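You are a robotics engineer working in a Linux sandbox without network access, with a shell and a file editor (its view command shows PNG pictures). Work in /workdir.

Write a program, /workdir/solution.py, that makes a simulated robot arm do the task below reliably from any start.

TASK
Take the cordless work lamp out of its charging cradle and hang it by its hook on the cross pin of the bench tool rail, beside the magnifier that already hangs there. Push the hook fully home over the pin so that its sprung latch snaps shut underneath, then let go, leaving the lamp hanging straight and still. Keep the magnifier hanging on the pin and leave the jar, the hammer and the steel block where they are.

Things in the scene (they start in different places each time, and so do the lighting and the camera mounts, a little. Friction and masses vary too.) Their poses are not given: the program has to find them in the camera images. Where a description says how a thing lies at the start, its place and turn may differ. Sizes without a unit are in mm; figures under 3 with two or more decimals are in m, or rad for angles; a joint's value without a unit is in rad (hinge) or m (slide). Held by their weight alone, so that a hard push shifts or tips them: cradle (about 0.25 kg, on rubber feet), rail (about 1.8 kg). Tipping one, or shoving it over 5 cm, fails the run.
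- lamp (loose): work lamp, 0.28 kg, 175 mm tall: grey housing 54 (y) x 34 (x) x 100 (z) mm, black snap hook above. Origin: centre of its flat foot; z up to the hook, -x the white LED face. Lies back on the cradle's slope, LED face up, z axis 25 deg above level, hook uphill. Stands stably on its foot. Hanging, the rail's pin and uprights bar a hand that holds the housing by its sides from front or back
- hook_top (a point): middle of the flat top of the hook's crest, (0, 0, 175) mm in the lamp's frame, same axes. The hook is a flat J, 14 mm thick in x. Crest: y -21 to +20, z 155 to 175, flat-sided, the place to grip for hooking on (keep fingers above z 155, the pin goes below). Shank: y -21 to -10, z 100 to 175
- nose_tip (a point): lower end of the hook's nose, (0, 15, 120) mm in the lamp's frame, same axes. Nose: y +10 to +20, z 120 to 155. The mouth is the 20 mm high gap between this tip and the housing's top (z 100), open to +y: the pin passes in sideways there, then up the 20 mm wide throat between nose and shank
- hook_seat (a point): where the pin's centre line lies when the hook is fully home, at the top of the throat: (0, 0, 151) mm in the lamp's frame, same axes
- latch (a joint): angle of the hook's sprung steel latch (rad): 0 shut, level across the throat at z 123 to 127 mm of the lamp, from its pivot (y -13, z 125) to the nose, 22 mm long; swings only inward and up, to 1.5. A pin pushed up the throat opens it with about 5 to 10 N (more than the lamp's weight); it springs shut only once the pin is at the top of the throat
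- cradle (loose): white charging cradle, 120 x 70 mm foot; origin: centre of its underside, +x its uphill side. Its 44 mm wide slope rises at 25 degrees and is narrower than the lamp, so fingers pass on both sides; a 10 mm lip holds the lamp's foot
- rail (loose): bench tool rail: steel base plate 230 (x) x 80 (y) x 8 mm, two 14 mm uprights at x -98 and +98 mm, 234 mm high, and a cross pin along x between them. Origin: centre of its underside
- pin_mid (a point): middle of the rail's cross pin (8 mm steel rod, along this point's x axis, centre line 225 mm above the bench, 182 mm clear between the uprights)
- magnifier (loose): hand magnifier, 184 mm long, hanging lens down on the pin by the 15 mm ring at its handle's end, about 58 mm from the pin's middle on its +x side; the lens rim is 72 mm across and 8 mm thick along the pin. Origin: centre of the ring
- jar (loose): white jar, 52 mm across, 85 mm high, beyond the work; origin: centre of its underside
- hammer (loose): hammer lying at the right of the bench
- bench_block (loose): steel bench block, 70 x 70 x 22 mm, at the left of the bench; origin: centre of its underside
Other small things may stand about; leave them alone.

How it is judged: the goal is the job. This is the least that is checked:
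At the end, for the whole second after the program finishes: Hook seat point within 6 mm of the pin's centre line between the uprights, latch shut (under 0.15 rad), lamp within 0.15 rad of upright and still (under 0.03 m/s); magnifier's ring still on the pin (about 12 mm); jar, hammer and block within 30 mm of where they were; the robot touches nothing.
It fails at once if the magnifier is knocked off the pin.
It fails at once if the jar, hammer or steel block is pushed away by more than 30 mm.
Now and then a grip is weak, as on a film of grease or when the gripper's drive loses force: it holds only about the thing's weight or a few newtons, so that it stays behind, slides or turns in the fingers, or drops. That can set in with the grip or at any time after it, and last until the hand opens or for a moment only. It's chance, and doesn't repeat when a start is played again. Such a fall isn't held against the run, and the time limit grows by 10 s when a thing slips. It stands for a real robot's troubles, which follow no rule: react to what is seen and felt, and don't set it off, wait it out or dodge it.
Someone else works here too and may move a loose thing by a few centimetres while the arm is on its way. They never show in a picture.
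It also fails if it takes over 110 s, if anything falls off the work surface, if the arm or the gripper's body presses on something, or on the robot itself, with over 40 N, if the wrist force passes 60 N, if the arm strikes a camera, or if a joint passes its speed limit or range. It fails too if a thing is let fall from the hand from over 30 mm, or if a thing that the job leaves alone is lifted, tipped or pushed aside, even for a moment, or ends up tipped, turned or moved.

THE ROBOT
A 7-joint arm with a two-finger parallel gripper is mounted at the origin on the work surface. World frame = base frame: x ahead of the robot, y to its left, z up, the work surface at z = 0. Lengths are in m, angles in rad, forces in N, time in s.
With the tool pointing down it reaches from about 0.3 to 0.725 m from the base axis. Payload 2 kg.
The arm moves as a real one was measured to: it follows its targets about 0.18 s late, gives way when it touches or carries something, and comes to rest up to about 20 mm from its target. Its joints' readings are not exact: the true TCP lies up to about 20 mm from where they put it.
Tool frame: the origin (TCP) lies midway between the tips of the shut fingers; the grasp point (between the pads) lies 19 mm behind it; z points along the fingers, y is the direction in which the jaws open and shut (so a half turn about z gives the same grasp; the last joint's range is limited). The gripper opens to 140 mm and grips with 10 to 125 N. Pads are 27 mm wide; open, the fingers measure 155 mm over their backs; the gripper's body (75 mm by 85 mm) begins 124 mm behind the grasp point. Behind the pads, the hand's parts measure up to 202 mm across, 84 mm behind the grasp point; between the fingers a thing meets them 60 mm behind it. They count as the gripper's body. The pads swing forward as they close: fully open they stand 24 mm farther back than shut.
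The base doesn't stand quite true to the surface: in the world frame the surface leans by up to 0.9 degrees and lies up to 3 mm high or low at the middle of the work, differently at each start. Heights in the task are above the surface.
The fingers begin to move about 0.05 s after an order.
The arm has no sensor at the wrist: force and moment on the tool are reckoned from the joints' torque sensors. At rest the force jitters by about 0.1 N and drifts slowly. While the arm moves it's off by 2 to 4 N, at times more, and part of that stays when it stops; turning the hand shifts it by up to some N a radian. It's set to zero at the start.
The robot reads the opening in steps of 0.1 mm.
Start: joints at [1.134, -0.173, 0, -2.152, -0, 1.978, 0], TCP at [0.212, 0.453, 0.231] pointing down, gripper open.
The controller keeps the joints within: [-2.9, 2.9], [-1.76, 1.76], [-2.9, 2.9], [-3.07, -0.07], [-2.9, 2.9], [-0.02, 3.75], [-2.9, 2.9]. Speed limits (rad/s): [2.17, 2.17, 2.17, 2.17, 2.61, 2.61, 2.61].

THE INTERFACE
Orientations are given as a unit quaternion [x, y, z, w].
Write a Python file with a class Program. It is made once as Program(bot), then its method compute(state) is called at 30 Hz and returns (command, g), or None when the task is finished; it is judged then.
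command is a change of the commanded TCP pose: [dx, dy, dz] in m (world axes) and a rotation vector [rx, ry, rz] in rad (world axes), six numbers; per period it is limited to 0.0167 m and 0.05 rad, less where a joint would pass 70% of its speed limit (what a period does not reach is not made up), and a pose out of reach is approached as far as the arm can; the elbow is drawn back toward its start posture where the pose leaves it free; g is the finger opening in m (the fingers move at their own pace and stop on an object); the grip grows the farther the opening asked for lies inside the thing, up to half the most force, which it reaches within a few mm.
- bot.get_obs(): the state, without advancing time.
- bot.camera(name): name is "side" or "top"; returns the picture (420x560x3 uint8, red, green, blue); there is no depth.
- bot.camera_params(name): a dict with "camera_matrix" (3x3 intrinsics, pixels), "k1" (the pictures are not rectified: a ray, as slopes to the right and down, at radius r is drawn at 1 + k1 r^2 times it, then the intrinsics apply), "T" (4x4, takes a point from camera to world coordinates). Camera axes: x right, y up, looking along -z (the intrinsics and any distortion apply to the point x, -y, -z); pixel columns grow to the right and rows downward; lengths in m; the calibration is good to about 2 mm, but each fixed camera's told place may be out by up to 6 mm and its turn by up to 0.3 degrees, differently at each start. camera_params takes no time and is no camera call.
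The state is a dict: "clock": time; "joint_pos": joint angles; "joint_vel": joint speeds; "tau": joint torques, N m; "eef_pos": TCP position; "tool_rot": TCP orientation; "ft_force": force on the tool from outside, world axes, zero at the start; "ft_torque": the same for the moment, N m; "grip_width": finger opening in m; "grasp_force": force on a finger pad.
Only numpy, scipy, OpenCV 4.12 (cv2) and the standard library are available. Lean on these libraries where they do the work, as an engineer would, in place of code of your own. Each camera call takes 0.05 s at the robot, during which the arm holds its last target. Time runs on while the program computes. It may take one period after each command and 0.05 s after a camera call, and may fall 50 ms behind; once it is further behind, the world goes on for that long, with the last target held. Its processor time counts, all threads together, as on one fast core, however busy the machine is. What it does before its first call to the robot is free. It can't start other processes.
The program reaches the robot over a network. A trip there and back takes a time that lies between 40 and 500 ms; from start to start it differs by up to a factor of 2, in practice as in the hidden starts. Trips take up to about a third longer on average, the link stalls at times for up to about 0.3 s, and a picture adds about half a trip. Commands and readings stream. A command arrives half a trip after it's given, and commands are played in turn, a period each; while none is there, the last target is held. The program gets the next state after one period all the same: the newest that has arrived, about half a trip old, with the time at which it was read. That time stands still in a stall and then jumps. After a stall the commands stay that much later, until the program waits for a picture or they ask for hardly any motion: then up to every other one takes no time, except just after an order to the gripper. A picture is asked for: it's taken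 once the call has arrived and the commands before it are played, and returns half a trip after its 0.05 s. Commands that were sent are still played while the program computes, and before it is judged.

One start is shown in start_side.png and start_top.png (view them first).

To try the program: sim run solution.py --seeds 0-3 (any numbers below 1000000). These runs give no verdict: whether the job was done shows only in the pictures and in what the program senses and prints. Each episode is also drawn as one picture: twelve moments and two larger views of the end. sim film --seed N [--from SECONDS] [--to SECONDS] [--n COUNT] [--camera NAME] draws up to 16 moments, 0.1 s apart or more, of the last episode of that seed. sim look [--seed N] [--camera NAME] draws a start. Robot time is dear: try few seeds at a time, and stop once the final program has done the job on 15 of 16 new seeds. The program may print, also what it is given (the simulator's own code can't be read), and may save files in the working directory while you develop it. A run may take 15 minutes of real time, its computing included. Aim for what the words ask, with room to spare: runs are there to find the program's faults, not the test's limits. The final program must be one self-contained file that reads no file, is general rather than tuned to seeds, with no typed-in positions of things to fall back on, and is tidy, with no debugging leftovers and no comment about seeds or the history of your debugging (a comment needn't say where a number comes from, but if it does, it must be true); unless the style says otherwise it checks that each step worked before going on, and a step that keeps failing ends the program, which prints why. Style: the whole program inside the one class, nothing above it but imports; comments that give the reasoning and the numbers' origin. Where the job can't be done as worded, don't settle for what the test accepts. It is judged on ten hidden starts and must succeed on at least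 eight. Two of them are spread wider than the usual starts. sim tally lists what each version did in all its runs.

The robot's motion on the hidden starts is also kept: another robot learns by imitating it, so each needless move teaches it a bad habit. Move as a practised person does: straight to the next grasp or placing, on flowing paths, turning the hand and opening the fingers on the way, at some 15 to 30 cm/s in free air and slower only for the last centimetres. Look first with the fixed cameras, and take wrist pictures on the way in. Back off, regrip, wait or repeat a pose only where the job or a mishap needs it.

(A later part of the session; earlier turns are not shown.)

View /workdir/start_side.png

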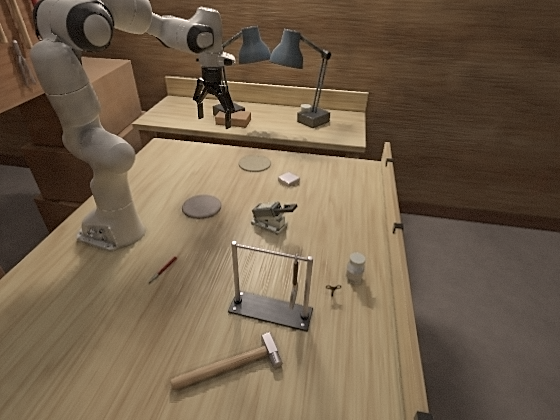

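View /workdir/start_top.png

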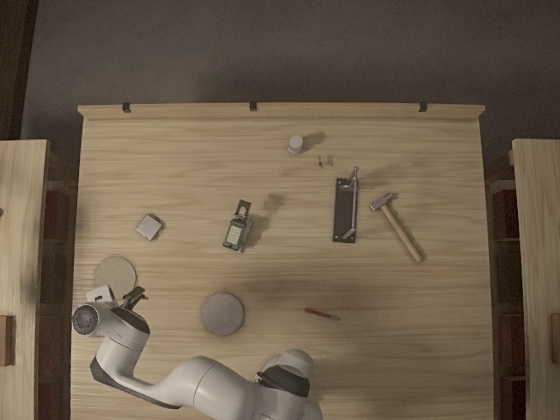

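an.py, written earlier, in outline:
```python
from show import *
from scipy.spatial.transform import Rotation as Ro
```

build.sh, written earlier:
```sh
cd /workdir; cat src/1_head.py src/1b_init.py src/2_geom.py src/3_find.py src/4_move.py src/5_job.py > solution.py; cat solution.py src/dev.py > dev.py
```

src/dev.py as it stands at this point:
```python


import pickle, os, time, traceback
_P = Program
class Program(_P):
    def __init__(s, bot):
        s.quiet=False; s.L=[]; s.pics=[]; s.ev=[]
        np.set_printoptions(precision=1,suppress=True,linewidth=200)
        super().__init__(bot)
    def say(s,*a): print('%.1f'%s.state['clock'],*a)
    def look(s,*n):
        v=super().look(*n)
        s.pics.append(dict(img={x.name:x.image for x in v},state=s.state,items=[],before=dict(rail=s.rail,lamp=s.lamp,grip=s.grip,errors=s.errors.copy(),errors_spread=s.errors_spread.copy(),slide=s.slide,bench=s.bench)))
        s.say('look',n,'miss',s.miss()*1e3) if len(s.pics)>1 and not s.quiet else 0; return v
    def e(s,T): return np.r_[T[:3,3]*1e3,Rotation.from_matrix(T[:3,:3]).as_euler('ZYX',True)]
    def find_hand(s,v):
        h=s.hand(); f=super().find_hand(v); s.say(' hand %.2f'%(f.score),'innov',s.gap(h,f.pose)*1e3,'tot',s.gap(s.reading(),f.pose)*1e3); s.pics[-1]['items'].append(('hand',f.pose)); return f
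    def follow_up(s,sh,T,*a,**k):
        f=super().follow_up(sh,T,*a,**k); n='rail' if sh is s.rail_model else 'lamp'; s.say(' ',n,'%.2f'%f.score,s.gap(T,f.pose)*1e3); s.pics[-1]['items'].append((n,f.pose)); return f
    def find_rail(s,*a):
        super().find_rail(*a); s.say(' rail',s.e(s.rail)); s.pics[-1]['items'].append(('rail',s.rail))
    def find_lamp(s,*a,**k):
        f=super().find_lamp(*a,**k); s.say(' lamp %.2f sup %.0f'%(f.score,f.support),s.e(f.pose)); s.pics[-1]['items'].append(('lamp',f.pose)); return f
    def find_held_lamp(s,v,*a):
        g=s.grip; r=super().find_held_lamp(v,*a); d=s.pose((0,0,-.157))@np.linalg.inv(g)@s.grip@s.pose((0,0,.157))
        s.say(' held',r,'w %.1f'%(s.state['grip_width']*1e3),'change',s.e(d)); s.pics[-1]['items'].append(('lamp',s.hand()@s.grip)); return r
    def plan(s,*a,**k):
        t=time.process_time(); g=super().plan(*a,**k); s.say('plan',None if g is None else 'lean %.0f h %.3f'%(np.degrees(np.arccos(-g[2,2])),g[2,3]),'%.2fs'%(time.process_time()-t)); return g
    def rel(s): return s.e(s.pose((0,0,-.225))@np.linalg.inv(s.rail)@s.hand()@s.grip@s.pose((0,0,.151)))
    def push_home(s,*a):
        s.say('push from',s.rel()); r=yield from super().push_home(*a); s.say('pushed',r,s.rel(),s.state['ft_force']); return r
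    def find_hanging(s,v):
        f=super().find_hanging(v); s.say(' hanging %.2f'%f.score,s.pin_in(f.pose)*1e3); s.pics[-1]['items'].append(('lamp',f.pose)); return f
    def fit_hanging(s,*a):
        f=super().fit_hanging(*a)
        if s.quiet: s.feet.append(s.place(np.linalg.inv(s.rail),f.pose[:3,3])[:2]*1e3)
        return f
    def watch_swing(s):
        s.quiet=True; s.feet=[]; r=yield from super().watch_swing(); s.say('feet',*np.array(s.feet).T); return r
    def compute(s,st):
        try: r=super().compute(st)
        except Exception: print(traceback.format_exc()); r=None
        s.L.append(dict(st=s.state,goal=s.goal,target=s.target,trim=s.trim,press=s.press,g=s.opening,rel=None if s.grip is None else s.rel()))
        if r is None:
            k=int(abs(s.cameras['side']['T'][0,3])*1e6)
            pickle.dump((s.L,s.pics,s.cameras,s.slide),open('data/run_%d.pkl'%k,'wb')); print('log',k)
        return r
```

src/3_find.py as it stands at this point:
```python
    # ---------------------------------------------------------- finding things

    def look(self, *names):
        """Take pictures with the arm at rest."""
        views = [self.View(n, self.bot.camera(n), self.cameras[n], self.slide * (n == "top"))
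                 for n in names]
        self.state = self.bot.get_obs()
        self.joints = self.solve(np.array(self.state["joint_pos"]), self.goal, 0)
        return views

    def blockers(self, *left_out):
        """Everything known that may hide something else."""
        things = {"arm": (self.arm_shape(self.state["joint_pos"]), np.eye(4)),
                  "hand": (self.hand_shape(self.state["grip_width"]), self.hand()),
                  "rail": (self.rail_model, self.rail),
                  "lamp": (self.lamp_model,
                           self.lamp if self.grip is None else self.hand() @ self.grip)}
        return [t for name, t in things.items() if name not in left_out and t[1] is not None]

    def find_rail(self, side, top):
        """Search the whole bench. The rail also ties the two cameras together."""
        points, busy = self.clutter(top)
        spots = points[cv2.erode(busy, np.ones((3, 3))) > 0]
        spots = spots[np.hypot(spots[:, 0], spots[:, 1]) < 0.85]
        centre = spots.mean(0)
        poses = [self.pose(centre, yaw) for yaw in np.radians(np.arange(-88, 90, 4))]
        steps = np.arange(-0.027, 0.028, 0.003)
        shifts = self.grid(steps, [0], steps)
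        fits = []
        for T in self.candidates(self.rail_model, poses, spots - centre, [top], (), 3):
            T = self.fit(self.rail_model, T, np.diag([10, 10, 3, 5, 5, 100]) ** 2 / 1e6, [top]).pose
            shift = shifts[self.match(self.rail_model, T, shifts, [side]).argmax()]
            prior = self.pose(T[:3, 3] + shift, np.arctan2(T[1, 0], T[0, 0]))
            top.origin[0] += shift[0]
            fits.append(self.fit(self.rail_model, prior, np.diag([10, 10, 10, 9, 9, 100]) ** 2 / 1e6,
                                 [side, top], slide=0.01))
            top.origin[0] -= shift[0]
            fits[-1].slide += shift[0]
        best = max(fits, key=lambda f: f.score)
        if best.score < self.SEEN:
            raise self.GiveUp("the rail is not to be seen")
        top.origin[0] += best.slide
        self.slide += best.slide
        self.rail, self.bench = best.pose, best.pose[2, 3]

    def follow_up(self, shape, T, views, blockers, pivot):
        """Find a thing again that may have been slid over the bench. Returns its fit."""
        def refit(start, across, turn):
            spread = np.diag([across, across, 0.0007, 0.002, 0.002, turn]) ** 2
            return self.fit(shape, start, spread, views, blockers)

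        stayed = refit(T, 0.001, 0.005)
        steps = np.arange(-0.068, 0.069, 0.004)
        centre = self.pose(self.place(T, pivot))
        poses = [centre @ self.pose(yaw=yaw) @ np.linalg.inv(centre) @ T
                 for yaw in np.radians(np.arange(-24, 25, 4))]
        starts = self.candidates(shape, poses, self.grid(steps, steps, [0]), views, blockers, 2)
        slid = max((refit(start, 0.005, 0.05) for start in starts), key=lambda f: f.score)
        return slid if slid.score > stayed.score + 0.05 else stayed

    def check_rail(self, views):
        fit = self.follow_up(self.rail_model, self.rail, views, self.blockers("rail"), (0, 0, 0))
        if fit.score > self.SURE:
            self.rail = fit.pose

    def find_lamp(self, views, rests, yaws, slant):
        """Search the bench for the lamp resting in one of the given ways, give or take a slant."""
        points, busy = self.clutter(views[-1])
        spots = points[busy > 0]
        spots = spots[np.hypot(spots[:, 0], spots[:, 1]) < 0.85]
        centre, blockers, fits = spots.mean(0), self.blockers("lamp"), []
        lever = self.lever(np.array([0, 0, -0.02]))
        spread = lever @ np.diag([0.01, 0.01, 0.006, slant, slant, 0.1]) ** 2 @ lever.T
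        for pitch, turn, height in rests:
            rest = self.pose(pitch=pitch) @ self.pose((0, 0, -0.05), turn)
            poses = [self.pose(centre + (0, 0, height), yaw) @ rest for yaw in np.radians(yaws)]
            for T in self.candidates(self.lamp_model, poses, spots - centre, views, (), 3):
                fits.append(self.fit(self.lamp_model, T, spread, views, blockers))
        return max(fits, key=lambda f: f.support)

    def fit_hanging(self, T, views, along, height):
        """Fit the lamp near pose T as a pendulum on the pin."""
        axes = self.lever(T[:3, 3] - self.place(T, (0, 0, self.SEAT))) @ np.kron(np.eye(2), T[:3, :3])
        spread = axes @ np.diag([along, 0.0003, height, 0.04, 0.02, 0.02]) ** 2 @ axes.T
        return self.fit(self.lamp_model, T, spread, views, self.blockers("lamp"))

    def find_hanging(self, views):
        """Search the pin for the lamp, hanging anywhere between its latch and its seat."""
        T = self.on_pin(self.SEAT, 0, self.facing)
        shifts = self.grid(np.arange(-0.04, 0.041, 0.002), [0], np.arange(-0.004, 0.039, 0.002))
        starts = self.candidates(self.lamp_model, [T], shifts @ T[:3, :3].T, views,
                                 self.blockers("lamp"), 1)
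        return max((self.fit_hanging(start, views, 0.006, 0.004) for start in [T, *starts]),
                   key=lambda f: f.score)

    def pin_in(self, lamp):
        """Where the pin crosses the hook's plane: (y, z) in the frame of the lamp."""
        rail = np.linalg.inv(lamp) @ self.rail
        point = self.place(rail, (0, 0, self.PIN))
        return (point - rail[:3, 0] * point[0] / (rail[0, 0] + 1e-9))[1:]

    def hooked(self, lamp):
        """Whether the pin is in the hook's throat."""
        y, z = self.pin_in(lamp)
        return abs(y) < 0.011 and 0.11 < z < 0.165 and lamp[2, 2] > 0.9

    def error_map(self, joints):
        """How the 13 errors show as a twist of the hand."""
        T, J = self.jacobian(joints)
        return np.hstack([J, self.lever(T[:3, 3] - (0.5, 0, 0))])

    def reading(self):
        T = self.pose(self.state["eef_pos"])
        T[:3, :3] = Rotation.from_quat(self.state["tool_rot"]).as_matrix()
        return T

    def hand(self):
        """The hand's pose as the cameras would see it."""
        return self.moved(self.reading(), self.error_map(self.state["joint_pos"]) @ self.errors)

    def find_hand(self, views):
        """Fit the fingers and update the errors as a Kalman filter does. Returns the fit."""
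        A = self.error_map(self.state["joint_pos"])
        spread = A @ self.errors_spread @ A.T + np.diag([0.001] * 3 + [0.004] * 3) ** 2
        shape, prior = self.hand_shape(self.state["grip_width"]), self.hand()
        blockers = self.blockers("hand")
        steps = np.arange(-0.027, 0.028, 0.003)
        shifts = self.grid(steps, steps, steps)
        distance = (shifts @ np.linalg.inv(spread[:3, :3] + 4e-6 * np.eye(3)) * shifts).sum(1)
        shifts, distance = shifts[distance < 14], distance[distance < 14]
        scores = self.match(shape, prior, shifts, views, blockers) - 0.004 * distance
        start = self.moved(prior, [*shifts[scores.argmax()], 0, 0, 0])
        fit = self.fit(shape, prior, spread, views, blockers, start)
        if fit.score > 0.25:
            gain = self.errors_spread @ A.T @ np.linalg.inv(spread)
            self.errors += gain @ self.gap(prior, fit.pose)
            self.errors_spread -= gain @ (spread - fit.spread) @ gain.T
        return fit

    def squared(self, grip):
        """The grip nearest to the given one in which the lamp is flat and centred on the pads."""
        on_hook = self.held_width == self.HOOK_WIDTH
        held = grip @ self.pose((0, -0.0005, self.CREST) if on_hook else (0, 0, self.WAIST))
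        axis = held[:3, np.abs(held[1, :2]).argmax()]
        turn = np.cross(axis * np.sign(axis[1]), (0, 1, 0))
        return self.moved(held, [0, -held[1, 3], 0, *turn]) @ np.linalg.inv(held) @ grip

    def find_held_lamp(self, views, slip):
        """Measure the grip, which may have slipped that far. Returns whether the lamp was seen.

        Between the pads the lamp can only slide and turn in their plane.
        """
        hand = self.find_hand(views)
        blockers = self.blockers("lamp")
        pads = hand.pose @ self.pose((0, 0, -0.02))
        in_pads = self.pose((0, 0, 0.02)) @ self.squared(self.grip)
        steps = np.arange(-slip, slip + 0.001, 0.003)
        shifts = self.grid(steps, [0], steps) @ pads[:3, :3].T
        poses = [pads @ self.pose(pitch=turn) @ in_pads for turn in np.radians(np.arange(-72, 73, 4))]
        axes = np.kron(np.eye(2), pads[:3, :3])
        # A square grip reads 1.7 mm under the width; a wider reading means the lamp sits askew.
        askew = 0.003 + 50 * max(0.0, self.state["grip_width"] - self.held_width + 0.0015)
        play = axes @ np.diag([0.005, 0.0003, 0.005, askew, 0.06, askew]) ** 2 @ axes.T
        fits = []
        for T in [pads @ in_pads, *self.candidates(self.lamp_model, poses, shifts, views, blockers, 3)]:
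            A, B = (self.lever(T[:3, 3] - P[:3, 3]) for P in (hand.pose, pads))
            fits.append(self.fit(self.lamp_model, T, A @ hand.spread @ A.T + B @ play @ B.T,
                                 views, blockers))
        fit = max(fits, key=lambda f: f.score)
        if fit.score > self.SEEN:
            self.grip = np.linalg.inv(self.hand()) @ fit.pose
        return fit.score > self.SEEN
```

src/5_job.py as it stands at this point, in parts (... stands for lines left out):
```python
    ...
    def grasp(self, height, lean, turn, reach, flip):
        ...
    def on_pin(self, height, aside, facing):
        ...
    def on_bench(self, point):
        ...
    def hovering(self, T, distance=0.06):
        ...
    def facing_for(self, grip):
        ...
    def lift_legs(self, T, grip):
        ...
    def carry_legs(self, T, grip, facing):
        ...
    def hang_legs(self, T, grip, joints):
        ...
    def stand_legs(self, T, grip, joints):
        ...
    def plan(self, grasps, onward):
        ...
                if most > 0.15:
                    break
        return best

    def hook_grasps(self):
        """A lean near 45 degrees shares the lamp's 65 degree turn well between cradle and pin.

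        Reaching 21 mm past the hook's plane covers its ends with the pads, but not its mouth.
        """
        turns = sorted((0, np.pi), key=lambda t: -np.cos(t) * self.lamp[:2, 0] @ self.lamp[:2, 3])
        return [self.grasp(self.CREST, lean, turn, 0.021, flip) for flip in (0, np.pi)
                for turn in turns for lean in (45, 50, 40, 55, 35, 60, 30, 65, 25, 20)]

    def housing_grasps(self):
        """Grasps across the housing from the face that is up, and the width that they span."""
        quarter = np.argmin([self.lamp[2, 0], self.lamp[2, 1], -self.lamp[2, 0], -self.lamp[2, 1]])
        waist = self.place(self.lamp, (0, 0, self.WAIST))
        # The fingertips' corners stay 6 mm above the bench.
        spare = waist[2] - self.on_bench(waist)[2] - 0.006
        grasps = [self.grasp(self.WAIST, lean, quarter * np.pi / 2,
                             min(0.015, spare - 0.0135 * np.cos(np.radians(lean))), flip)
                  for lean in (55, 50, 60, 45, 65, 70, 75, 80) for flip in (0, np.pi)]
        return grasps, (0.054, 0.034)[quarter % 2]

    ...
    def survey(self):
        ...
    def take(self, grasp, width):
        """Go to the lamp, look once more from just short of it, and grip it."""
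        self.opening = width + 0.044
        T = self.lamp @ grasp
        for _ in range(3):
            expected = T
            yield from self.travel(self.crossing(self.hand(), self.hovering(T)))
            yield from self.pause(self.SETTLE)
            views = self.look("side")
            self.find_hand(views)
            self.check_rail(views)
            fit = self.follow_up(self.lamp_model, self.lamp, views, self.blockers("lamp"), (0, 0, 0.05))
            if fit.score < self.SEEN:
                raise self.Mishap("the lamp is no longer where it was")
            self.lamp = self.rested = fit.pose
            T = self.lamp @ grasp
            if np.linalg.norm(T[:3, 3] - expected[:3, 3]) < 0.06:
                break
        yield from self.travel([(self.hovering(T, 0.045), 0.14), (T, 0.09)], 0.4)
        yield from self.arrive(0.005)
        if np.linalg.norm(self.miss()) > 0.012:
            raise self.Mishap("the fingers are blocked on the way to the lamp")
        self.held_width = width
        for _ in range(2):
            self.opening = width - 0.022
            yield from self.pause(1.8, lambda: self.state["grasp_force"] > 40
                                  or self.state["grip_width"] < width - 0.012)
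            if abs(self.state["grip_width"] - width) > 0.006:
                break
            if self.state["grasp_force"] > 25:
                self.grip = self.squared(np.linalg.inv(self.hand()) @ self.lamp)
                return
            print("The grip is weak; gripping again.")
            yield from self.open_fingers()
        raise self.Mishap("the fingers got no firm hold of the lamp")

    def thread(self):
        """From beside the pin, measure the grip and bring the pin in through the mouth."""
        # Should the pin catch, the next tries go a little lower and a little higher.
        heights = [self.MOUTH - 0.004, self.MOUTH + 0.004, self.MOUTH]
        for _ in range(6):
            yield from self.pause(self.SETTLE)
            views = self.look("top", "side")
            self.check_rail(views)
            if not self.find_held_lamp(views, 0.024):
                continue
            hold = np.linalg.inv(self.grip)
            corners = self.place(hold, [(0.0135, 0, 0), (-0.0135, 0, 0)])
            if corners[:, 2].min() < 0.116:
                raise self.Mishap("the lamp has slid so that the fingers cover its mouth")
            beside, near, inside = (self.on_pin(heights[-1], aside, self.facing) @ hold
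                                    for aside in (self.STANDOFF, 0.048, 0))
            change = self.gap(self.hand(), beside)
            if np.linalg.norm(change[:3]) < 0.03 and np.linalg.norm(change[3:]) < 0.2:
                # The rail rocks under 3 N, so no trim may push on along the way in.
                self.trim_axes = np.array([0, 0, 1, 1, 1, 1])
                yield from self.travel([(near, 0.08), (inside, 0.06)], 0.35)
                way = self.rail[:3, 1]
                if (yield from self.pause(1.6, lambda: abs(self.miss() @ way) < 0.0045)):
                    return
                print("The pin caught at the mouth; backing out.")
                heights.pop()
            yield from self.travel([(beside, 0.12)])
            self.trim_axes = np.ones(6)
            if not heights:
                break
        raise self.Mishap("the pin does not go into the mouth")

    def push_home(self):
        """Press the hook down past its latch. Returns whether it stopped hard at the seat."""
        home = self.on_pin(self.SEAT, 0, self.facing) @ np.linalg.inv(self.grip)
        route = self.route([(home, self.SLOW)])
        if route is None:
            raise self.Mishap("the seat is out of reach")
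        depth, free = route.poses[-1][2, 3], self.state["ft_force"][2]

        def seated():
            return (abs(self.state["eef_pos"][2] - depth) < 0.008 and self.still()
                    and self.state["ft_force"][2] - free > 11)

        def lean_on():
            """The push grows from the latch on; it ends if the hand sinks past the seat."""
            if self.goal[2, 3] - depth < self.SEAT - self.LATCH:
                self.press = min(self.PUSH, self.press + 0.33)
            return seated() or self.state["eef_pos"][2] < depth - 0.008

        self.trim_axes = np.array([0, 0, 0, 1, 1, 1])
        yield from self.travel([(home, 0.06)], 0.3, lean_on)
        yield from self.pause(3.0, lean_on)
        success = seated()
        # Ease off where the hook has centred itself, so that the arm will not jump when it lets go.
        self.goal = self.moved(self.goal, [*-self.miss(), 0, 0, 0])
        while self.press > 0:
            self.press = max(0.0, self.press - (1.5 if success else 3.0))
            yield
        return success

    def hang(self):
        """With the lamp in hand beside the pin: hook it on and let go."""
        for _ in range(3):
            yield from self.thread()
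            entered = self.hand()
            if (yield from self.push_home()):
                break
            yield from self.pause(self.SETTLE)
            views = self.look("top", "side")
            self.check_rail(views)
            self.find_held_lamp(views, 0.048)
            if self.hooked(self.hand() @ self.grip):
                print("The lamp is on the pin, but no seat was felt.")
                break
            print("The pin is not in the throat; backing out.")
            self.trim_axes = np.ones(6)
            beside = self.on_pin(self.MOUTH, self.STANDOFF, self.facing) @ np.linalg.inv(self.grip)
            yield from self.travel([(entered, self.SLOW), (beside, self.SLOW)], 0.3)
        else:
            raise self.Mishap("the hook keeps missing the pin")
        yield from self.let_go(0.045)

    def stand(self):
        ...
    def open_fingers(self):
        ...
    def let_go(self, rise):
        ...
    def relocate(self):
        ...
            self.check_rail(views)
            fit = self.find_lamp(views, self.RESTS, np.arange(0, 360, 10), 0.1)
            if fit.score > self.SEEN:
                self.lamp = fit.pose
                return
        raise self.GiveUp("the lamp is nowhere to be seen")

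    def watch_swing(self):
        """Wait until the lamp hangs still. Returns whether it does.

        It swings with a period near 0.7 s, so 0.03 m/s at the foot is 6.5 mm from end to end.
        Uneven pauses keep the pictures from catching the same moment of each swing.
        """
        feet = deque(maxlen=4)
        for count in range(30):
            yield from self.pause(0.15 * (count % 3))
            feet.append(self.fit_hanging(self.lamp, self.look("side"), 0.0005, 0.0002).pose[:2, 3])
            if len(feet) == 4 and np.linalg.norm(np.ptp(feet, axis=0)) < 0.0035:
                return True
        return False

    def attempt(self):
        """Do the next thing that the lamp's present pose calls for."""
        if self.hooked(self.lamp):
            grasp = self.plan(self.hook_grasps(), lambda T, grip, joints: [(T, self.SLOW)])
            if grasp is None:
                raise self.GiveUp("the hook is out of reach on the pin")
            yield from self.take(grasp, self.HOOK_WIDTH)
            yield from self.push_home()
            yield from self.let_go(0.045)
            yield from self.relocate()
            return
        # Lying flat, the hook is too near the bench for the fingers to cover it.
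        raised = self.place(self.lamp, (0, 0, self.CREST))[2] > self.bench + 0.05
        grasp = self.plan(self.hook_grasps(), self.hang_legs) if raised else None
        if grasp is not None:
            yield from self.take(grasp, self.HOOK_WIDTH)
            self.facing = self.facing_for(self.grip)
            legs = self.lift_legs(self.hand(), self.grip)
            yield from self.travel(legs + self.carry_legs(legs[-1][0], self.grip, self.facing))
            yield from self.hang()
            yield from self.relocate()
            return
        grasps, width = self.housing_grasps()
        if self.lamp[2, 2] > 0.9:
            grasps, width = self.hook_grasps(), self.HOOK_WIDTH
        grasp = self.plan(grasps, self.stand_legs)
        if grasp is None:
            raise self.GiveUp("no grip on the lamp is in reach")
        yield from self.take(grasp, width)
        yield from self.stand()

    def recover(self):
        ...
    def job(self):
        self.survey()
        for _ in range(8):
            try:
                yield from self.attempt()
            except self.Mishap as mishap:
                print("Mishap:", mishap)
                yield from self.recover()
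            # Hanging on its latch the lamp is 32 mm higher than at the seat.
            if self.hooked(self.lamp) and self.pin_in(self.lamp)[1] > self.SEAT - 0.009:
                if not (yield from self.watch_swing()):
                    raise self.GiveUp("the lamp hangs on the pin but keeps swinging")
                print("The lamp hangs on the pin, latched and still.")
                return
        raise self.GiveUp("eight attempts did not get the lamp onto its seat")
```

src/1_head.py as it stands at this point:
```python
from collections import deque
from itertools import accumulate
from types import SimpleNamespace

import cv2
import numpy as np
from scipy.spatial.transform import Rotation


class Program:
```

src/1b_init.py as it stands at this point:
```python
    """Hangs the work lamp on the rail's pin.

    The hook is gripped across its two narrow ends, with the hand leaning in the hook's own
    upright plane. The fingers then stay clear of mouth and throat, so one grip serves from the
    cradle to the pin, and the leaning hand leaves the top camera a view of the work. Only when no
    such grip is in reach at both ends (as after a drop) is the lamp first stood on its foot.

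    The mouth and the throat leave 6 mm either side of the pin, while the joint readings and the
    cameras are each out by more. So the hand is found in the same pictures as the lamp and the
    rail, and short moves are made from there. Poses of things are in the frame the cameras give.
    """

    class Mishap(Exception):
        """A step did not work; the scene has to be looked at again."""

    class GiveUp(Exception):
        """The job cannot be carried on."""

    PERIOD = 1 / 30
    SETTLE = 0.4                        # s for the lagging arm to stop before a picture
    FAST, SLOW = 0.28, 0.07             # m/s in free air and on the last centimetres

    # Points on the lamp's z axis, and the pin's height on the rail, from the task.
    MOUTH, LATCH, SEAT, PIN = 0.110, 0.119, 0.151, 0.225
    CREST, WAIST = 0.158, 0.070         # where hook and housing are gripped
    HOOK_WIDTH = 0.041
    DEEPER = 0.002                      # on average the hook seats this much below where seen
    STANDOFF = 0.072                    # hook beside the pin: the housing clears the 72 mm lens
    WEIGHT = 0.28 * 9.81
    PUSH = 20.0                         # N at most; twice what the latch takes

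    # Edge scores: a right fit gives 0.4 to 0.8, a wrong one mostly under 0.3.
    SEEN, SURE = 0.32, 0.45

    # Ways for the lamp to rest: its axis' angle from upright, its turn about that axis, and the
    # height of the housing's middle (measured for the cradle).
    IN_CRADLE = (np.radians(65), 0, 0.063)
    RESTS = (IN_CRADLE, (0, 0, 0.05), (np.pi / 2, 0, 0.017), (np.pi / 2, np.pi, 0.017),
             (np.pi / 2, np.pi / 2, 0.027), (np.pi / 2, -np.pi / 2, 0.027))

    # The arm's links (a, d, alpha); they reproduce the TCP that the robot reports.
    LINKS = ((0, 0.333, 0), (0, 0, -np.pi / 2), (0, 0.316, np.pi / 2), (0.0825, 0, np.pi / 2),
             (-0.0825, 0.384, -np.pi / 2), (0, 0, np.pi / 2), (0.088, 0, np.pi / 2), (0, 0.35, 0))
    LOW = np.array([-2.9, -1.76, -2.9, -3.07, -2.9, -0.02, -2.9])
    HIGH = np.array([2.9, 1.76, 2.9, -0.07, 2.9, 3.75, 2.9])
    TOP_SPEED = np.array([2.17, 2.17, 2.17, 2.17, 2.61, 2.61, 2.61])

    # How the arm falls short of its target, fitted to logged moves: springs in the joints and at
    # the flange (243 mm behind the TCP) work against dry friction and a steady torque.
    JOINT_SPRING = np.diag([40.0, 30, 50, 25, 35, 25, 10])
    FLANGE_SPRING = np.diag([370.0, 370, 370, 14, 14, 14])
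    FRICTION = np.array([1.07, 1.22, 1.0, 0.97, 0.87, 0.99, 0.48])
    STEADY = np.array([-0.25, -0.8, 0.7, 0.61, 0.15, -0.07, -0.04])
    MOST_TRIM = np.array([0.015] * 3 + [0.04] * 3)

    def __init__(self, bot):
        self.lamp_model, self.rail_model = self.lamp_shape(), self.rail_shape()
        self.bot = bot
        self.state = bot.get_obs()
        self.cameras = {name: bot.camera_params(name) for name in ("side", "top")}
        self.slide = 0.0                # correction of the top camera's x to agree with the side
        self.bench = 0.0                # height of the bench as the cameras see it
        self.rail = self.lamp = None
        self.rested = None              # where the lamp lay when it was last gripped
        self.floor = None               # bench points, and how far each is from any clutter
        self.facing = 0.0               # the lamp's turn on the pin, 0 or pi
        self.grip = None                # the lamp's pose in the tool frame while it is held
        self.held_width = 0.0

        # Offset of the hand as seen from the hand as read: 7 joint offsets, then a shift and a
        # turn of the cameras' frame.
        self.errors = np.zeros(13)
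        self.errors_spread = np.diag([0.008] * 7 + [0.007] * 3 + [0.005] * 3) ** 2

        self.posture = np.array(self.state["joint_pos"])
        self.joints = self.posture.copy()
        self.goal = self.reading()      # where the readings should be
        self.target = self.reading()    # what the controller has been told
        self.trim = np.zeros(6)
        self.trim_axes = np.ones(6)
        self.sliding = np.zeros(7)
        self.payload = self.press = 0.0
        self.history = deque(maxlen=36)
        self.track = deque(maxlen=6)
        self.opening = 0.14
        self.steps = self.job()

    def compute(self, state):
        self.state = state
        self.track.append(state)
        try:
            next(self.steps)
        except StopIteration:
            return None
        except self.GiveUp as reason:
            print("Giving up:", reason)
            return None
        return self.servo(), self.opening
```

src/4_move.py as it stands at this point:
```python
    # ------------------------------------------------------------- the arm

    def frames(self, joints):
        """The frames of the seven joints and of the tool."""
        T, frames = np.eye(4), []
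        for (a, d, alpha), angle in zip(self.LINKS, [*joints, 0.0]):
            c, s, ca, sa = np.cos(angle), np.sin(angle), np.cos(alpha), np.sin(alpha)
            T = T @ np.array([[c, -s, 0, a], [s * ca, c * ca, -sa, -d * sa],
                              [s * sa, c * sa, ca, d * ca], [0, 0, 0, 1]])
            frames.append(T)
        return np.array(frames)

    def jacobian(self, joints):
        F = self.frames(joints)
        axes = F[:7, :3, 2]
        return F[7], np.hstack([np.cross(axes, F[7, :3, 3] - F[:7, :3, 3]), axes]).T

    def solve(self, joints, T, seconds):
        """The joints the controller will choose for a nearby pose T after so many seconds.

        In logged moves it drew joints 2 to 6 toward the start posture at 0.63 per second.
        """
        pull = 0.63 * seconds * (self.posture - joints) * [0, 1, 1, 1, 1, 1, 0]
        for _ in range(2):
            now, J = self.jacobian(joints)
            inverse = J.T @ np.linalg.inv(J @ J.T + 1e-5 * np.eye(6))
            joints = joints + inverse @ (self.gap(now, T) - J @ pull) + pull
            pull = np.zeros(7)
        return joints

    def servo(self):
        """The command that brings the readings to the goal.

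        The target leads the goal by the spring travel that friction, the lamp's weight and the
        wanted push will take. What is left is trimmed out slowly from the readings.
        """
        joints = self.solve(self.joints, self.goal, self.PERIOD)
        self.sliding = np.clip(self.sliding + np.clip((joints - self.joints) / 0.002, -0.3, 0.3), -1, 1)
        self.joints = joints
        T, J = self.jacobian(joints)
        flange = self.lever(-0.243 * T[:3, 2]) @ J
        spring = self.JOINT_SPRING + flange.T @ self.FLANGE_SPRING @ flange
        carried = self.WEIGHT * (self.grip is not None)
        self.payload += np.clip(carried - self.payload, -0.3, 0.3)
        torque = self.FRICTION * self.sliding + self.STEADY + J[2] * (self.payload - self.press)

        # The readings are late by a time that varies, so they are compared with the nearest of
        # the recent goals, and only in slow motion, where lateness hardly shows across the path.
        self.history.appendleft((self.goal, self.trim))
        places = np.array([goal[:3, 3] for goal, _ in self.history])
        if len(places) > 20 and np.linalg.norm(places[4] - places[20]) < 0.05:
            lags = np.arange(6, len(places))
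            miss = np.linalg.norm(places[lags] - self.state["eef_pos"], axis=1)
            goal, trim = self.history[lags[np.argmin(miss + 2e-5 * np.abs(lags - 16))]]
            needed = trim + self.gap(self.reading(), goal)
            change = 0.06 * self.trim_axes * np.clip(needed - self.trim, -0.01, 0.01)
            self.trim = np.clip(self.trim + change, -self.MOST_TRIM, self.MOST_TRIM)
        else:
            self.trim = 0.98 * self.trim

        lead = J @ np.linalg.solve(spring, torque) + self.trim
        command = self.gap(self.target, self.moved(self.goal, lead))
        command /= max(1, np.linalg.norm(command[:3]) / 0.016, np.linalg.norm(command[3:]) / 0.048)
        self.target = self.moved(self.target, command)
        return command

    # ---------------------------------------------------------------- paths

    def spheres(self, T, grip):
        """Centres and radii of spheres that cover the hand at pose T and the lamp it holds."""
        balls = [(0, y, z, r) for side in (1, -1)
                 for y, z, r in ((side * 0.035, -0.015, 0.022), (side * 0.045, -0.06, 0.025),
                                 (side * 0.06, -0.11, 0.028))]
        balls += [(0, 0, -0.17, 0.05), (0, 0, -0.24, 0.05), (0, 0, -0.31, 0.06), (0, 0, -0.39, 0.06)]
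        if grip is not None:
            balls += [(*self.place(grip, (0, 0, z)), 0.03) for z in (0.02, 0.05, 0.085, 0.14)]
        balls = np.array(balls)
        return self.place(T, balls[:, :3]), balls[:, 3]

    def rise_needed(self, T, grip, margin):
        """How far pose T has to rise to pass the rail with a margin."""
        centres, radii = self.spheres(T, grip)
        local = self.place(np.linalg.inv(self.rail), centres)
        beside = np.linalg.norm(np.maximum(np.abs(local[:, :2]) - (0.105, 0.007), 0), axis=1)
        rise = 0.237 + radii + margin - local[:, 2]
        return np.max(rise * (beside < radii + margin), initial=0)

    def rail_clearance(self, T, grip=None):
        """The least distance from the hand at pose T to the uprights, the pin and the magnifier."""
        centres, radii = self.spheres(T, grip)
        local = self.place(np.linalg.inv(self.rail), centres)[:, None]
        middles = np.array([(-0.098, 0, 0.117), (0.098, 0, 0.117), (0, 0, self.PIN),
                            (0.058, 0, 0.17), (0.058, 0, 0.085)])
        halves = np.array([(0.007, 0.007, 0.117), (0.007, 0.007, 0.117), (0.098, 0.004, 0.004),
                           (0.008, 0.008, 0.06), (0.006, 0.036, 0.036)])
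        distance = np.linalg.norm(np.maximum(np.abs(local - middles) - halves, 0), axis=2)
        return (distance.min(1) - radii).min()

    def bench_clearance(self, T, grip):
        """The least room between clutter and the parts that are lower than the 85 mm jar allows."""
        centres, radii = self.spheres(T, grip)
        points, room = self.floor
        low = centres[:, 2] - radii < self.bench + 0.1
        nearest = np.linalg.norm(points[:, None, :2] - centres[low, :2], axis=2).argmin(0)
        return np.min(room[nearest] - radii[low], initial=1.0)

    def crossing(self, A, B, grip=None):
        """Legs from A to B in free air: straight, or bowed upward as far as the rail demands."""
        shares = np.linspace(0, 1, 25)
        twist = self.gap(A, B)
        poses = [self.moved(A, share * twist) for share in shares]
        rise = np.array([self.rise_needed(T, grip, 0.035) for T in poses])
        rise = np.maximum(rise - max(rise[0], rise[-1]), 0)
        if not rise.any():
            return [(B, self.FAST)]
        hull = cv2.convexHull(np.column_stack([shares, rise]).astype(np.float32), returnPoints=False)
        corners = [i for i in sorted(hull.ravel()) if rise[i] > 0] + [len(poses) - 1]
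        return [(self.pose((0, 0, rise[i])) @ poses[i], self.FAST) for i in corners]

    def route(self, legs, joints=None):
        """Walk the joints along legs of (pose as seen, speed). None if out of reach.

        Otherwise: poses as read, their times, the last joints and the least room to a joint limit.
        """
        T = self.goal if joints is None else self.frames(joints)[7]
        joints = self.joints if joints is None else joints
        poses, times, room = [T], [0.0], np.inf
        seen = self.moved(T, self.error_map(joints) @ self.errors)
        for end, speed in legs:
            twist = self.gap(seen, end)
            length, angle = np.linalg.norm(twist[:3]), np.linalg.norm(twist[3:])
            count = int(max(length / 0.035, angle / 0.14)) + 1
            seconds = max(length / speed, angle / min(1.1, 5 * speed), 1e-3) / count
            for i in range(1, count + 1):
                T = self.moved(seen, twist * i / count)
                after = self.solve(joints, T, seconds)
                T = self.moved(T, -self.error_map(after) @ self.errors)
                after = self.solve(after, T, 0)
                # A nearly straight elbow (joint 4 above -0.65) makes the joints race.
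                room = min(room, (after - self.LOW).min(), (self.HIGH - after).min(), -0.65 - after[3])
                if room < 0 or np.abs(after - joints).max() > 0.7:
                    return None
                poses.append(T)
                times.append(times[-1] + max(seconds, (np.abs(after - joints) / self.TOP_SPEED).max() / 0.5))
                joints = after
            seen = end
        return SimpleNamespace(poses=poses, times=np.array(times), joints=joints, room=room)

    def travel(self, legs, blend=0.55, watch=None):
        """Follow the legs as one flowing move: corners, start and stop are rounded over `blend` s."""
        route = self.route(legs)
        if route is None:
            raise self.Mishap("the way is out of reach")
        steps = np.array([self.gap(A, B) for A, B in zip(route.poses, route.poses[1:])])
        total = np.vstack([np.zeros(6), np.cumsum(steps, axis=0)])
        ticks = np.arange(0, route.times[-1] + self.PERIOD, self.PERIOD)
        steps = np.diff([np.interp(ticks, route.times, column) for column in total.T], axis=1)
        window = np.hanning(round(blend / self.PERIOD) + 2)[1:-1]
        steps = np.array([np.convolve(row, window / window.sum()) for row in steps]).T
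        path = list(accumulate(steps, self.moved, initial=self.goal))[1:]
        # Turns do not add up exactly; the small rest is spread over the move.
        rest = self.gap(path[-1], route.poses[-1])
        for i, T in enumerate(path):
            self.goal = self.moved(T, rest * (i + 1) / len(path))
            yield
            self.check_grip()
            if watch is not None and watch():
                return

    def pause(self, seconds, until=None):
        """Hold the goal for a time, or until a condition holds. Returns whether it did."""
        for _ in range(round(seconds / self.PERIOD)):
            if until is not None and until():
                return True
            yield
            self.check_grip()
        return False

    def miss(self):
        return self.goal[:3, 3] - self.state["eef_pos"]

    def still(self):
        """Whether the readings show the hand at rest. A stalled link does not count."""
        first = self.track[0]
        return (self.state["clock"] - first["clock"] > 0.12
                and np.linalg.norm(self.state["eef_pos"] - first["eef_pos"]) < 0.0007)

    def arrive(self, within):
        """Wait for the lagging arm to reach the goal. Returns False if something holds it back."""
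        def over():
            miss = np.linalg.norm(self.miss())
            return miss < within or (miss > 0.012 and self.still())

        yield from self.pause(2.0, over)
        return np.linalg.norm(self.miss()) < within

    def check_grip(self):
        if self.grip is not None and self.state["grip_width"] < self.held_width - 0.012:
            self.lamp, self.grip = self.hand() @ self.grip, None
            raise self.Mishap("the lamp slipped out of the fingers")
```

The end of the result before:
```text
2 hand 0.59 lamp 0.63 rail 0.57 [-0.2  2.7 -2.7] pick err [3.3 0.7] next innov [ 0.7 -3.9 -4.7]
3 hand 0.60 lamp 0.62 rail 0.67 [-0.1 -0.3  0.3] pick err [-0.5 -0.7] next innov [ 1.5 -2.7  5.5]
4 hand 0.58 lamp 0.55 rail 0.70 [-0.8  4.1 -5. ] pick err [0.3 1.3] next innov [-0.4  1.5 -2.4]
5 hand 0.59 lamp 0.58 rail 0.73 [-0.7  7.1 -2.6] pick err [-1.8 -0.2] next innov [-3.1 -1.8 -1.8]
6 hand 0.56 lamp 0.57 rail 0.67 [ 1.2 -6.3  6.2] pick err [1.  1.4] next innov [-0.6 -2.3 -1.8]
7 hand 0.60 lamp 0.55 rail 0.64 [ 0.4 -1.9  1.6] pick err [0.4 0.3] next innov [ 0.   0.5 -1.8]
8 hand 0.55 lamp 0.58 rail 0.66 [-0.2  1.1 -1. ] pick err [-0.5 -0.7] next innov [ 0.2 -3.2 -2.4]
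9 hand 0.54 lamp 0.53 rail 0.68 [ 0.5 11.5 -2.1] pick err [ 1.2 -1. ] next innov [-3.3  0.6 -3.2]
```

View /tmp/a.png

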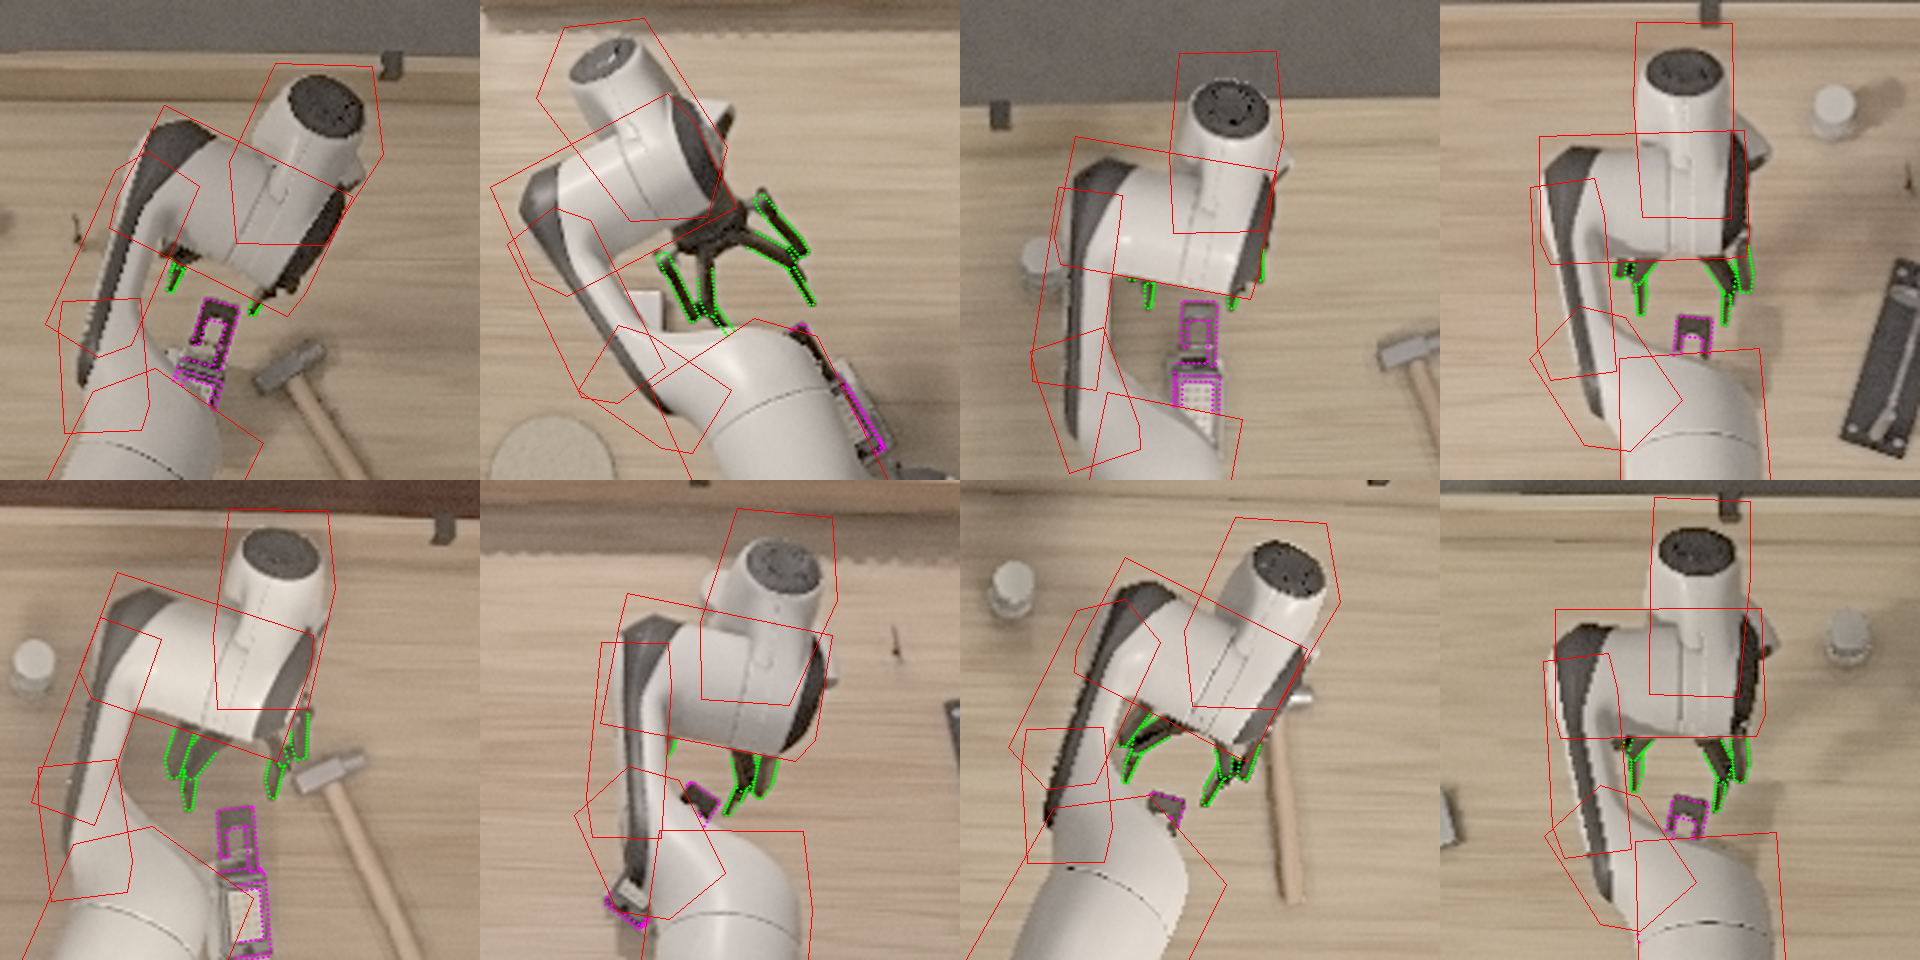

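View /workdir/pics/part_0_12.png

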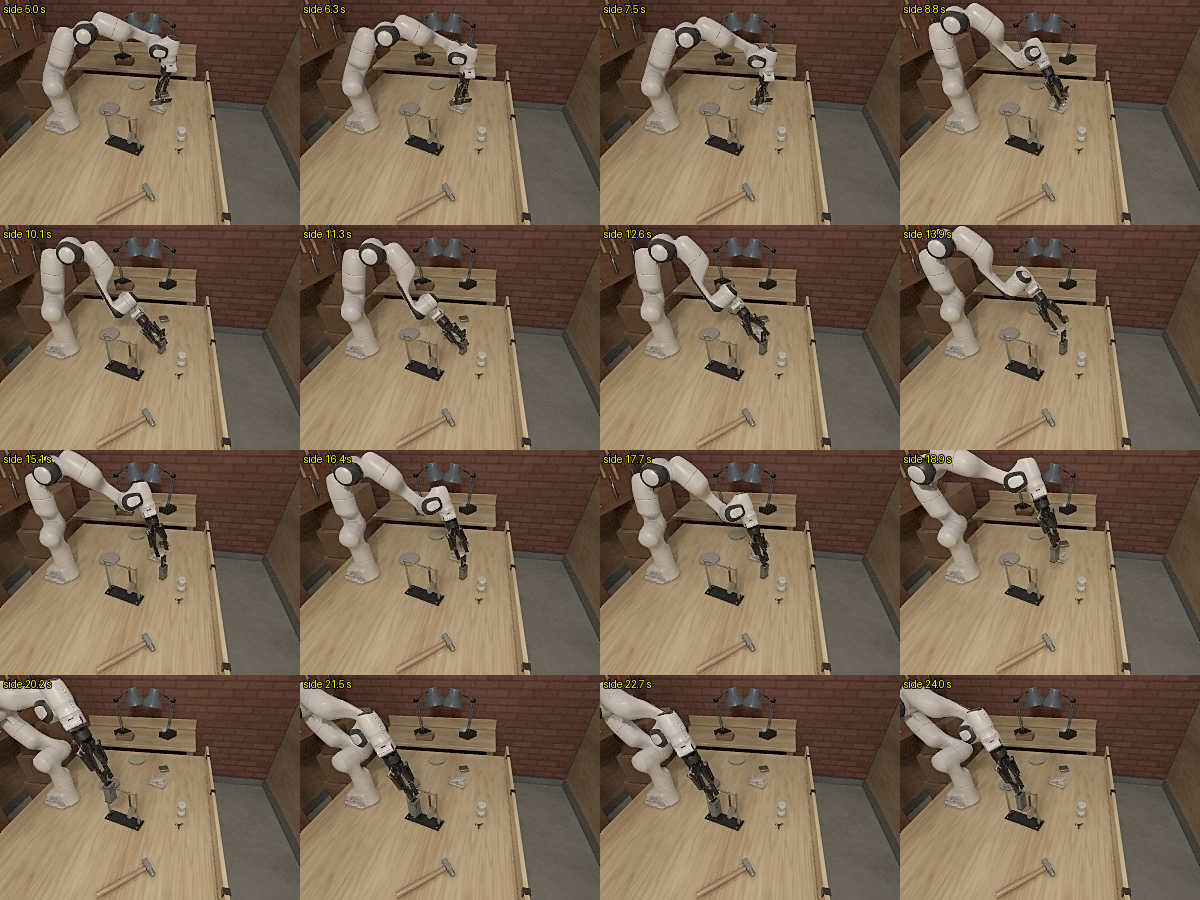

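```bash
cd /workdir; cat > ed.py <<'E'
def sub(f,*pairs):
    f='/workdir/src/'+f;s=open(f).read()
    for a,b in pairs:
        assert a in s,(f,a)
        s=s.replace(a,b)
    open(f,'w').write(s)
def cut(f,a,b,new):
    f='/workdir/src/'+f;s=open(f).read();i=s.index(a);j=s.index(b,i) if b else len(s);open(f,'w').write(s[:i]+new+s[j:])
E
python3 - <<'E'
from ed import *
cut('3_find.py','    def fit_hanging','    def pin_in','''    def find_hanging(self, views):
        """Search the pin for the lamp, a pendulum hanging anywhere between its latch and seat."""
        T, blockers = self.on_pin(self.SEAT, 0, self.facing), self.blockers("lamp")
        shifts = self.grid(np.arange(-0.04, 0.041, 0.002), [0], np.arange(-0.004, 0.039, 0.002))
        starts = self.candidates(self.lamp_model, [T], shifts @ T[:3, :3].T, views, blockers, 1)
        axes = self.lever(-self.SEAT * T[:3, 2]) @ np.kron(np.eye(2), T[:3, :3])
        spread = axes @ np.diag([0.006, 0.0003, 0.004, 0.04, 0.02, 0.02]) ** 2 @ axes.T
        return max((self.fit(self.lamp_model, start, spread, views, blockers) for start in [T, *starts]),
                   key=lambda f: f.score)

    def swung(self, before, after):
        """How far the hanging lamp's foot moved between two pictures, along and across the pin.

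        The change in brightness on the outline, over its gradient, resolves parts of a pixel.
        """
        points, pixels, normals, _ = self.outline(self.lamp_model, self.lamp, after, self.blockers("lamp"))
        below = 1 - self.place(np.linalg.inv(self.lamp), points)[:, 2:] / self.SEAT
        band = pixels[:, None] + np.array([-1, 0, 1])[:, None] * normals[:, None]
        gradient = (before.sample(before.gradient, band) + after.sample(after.gradient, band)) / 2
        change = before.sample(cv2.GaussianBlur(before.grey - after.grey, (0, 0), 0.7), band)
        flows = [(after.project(points + 1e-3 * below * way) - pixels) / 1e-3 for way in self.rail[:3, :2].T]
        J = np.column_stack([(gradient * flow[:, None]).sum(2).ravel() for flow in flows])
        return np.linalg.lstsq(J, change.ravel(), rcond=None)[0]

''')
cut('5_job.py','    def watch_swing','    def attempt','''    def watch_swing(self):
        """Wait until the lamp hangs still. Returns whether it does.

        It swings with a period near 0.7 s, so 0.03 m/s at the foot is 6.5 mm from end to end.
        Uneven pauses keep the pictures from catching the same moment of each swing.
        """
        recent = deque(maxlen=4)
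        for count in range(40):
            recent += self.look("side")
            if len(recent) == 4 and all(np.linalg.norm(self.swung(*pair)) < 0.0025
                                        for pair in combinations(recent, 2)):
                return True
            yield from self.pause(0.15 * (count % 3))
        return False

''')
sub('1_head.py',("import accumulate","import accumulate, combinations"))
sub('1b_init.py',("0.158, 0.070","0.161, 0.070"),("        self.held_width = 0.0\n","        self.held_width = 0.0\n        self.latched = False            # the last push ended hard on the seat\n"))
sub('5_job.py',('''            views = self.look("side")
            self.find_hand''','''            views = self.look("top", "side")
            self.find_hand'''),("65, 70, 75, 80)","65, 70)"),
("        success = seated()\n","        self.latched = seated()\n"),("(1.5 if success else 3.0)","(1.5 if self.latched else 3.0)"),("        return success\n","        return self.latched\n"),
("""            # Hanging on its latch the lamp is 32 mm higher than at the seat.
            if self.hooked(self.lamp) and self.pin_in(self.lamp)[1] > self.SEAT - 0.009:""","""            # The stop was felt, and the picture rules out that the lamp still hangs on its latch.
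            if self.latched and self.hooked(self.lamp) and self.pin_in(self.lamp)[1] > self.SEAT - 0.014:"""),
("        self.opening = width + 0.044\n","        self.opening, self.latched = width + 0.044, False\n"),
("Reaching 21 mm past the hook's plane covers its ends with the pads, but not its mouth.","Reaching 21 mm past the hook's plane puts the pads well onto its ends, yet above the\n        flared tip of the nose, which would tilt the lamp in the fingers."))
sub('4_move.py',("(0, 0, -0.31, 0.06), (0, 0, -0.39, 0.06)]","(0, 0, -0.36, 0.135)]"),("joint 4 above -0.65","joint 4 above -0.55"),("-0.65 - after[3]","-0.55 - after[3]"))
cut('dev.py','    def fit_hanging','    def watch_swing','''    def swung(s,a,b):
        r=super().swung(a,b); s.feet.append((s.state['clock'],np.linalg.norm(r)*1e3)); return r
''')
sub('dev.py',("s.say('feet',*np.array(s.feet).T)","s.say('swing',np.array([max(v for t,v in s.feet if t==u) for u in sorted({t for t,v in s.feet})]),'all',np.array([v for t,v in s.feet[-6:]]))"))
E
sh build.sh; cat > an6.py <<'E'
from an import *
K.update({10:720452,11:713117,12:710672,13:731934});pr.facing=0
for s,k in list(K.items())[2:]:
    L,pics,cams,slide=getlog(k);i0=max(i for i,p in enumerate(pics) if len(p['img'])==2)+1;V=[P.View('side',p['img']['side'],cams['side'],0) for p in pics[i0:]]
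    p=pics[i0];pr.state=p['state'];b=p['before'];pr.errors=b['errors'];pr.rail=b['rail'];pr.grip=None;pr.lamp=None
    f=pr.find_hanging(V[:1]);pr.lamp=f.pose;pr.facing=np.pi;g=pr.find_hanging(V[:1]);pr.facing=0
    D=np.array([pr.swung(V[0],v) for v in V])*1e3
    print(s,'%.2f sup %.0f flipped %.0f'%(f.score,f.support,g.support),pr.pin_in(f.pose)*1e3,'x',D[:,0],'y',D[:,1])
E
python3 an6.py
```

```text
2 0.62 sup 43 flipped 27 [ -0.  153.7] x [0.  1.9 3.7 2.6 3.8] y [0.  3.6 6.7 1.  4. ]
3 0.63 sup 45 flipped 31 [  0.  152.8] x [ 0.  -0.3 -0.7 -0.7 -0.6] y [0.  3.5 0.8 2.3 2.4]
4 0.49 sup 26 flipped 12 [ -0.  149.6] x [ 0.  -1.9 -2.8 -0.8 -0.9] y [ 0.  -5.5 -6.1 -2.   1.3]
5 0.63 sup 45 flipped 30 [ -0.  149.7] x [ 0.   0.3 -0.2  0.1 -0.3] y [ 0.   1.3 -1.   1.9 -0.6]
6 0.60 sup 41 flipped 29 [  0.  151.7] x [0.  0.6 0.3 0.2 0.2] y [ 0.  -0.4 -0.2 -0.2 -0.2]
7 0.63 sup 56 flipped 48 [ -0.  153.5] x [ 0.  -0.2 -0.   0.1  0.3] y [0.  1.4 1.1 0.4 1.4]
8 0.60 sup 40 flipped 28 [ -0.  149.1] x [ 0.  -1.3 -0.7 -1.3 -0.9] y [ 0.  -5.5 -1.3 -4.9 -2.1]
9 0.59 sup 49 flipped 43 [ -0.1 154. ] x [0.  0.8 0.1 0.1 0.4] y [0.  5.9 9.  6.4 1.5]
10 0.78 sup 53 flipped 53 [  0.  151.8] x [0.  1.1 0.3 0.4 0.4 0.7] y [ 0.  -0.7 -3.5 -2.2 -3.9 -2.5]
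11 0.64 sup 46 flipped 31 [ -0. 149.] x [0.  0.3 0.6 0.6 0.5] y [ 0.   0.   0.1 -1.1 -0.7]
12 0.61 sup 42 flipped 25 [ -0.  145.1] x [ 0.  -0.2 -0.6 -0.1 -0.7] y [ 0.  -2.9 -4.5 -2.8 -4.4]
13 0.65 sup 47 flipped 32 [ -0.1 146. ] x [0.  0.3 1.9 0.6 1.1 1.  1.1 0.9 1.  1.  1.1 1.4 0.9 1.1 0.8 1.1 0.6 0.5 1.4 0.7 0.8 1.1 1. ] y [  0.   -2.1  -5.6   7.2  -6.1  -8.4  -1.5   3.1   1.2   1.4  -3.1  -6.7   1.4  -8.9  -9.8  -2.7 -10.1 -10.1  -7.1 -10.   -9.7  -8.8  -9.1]
```

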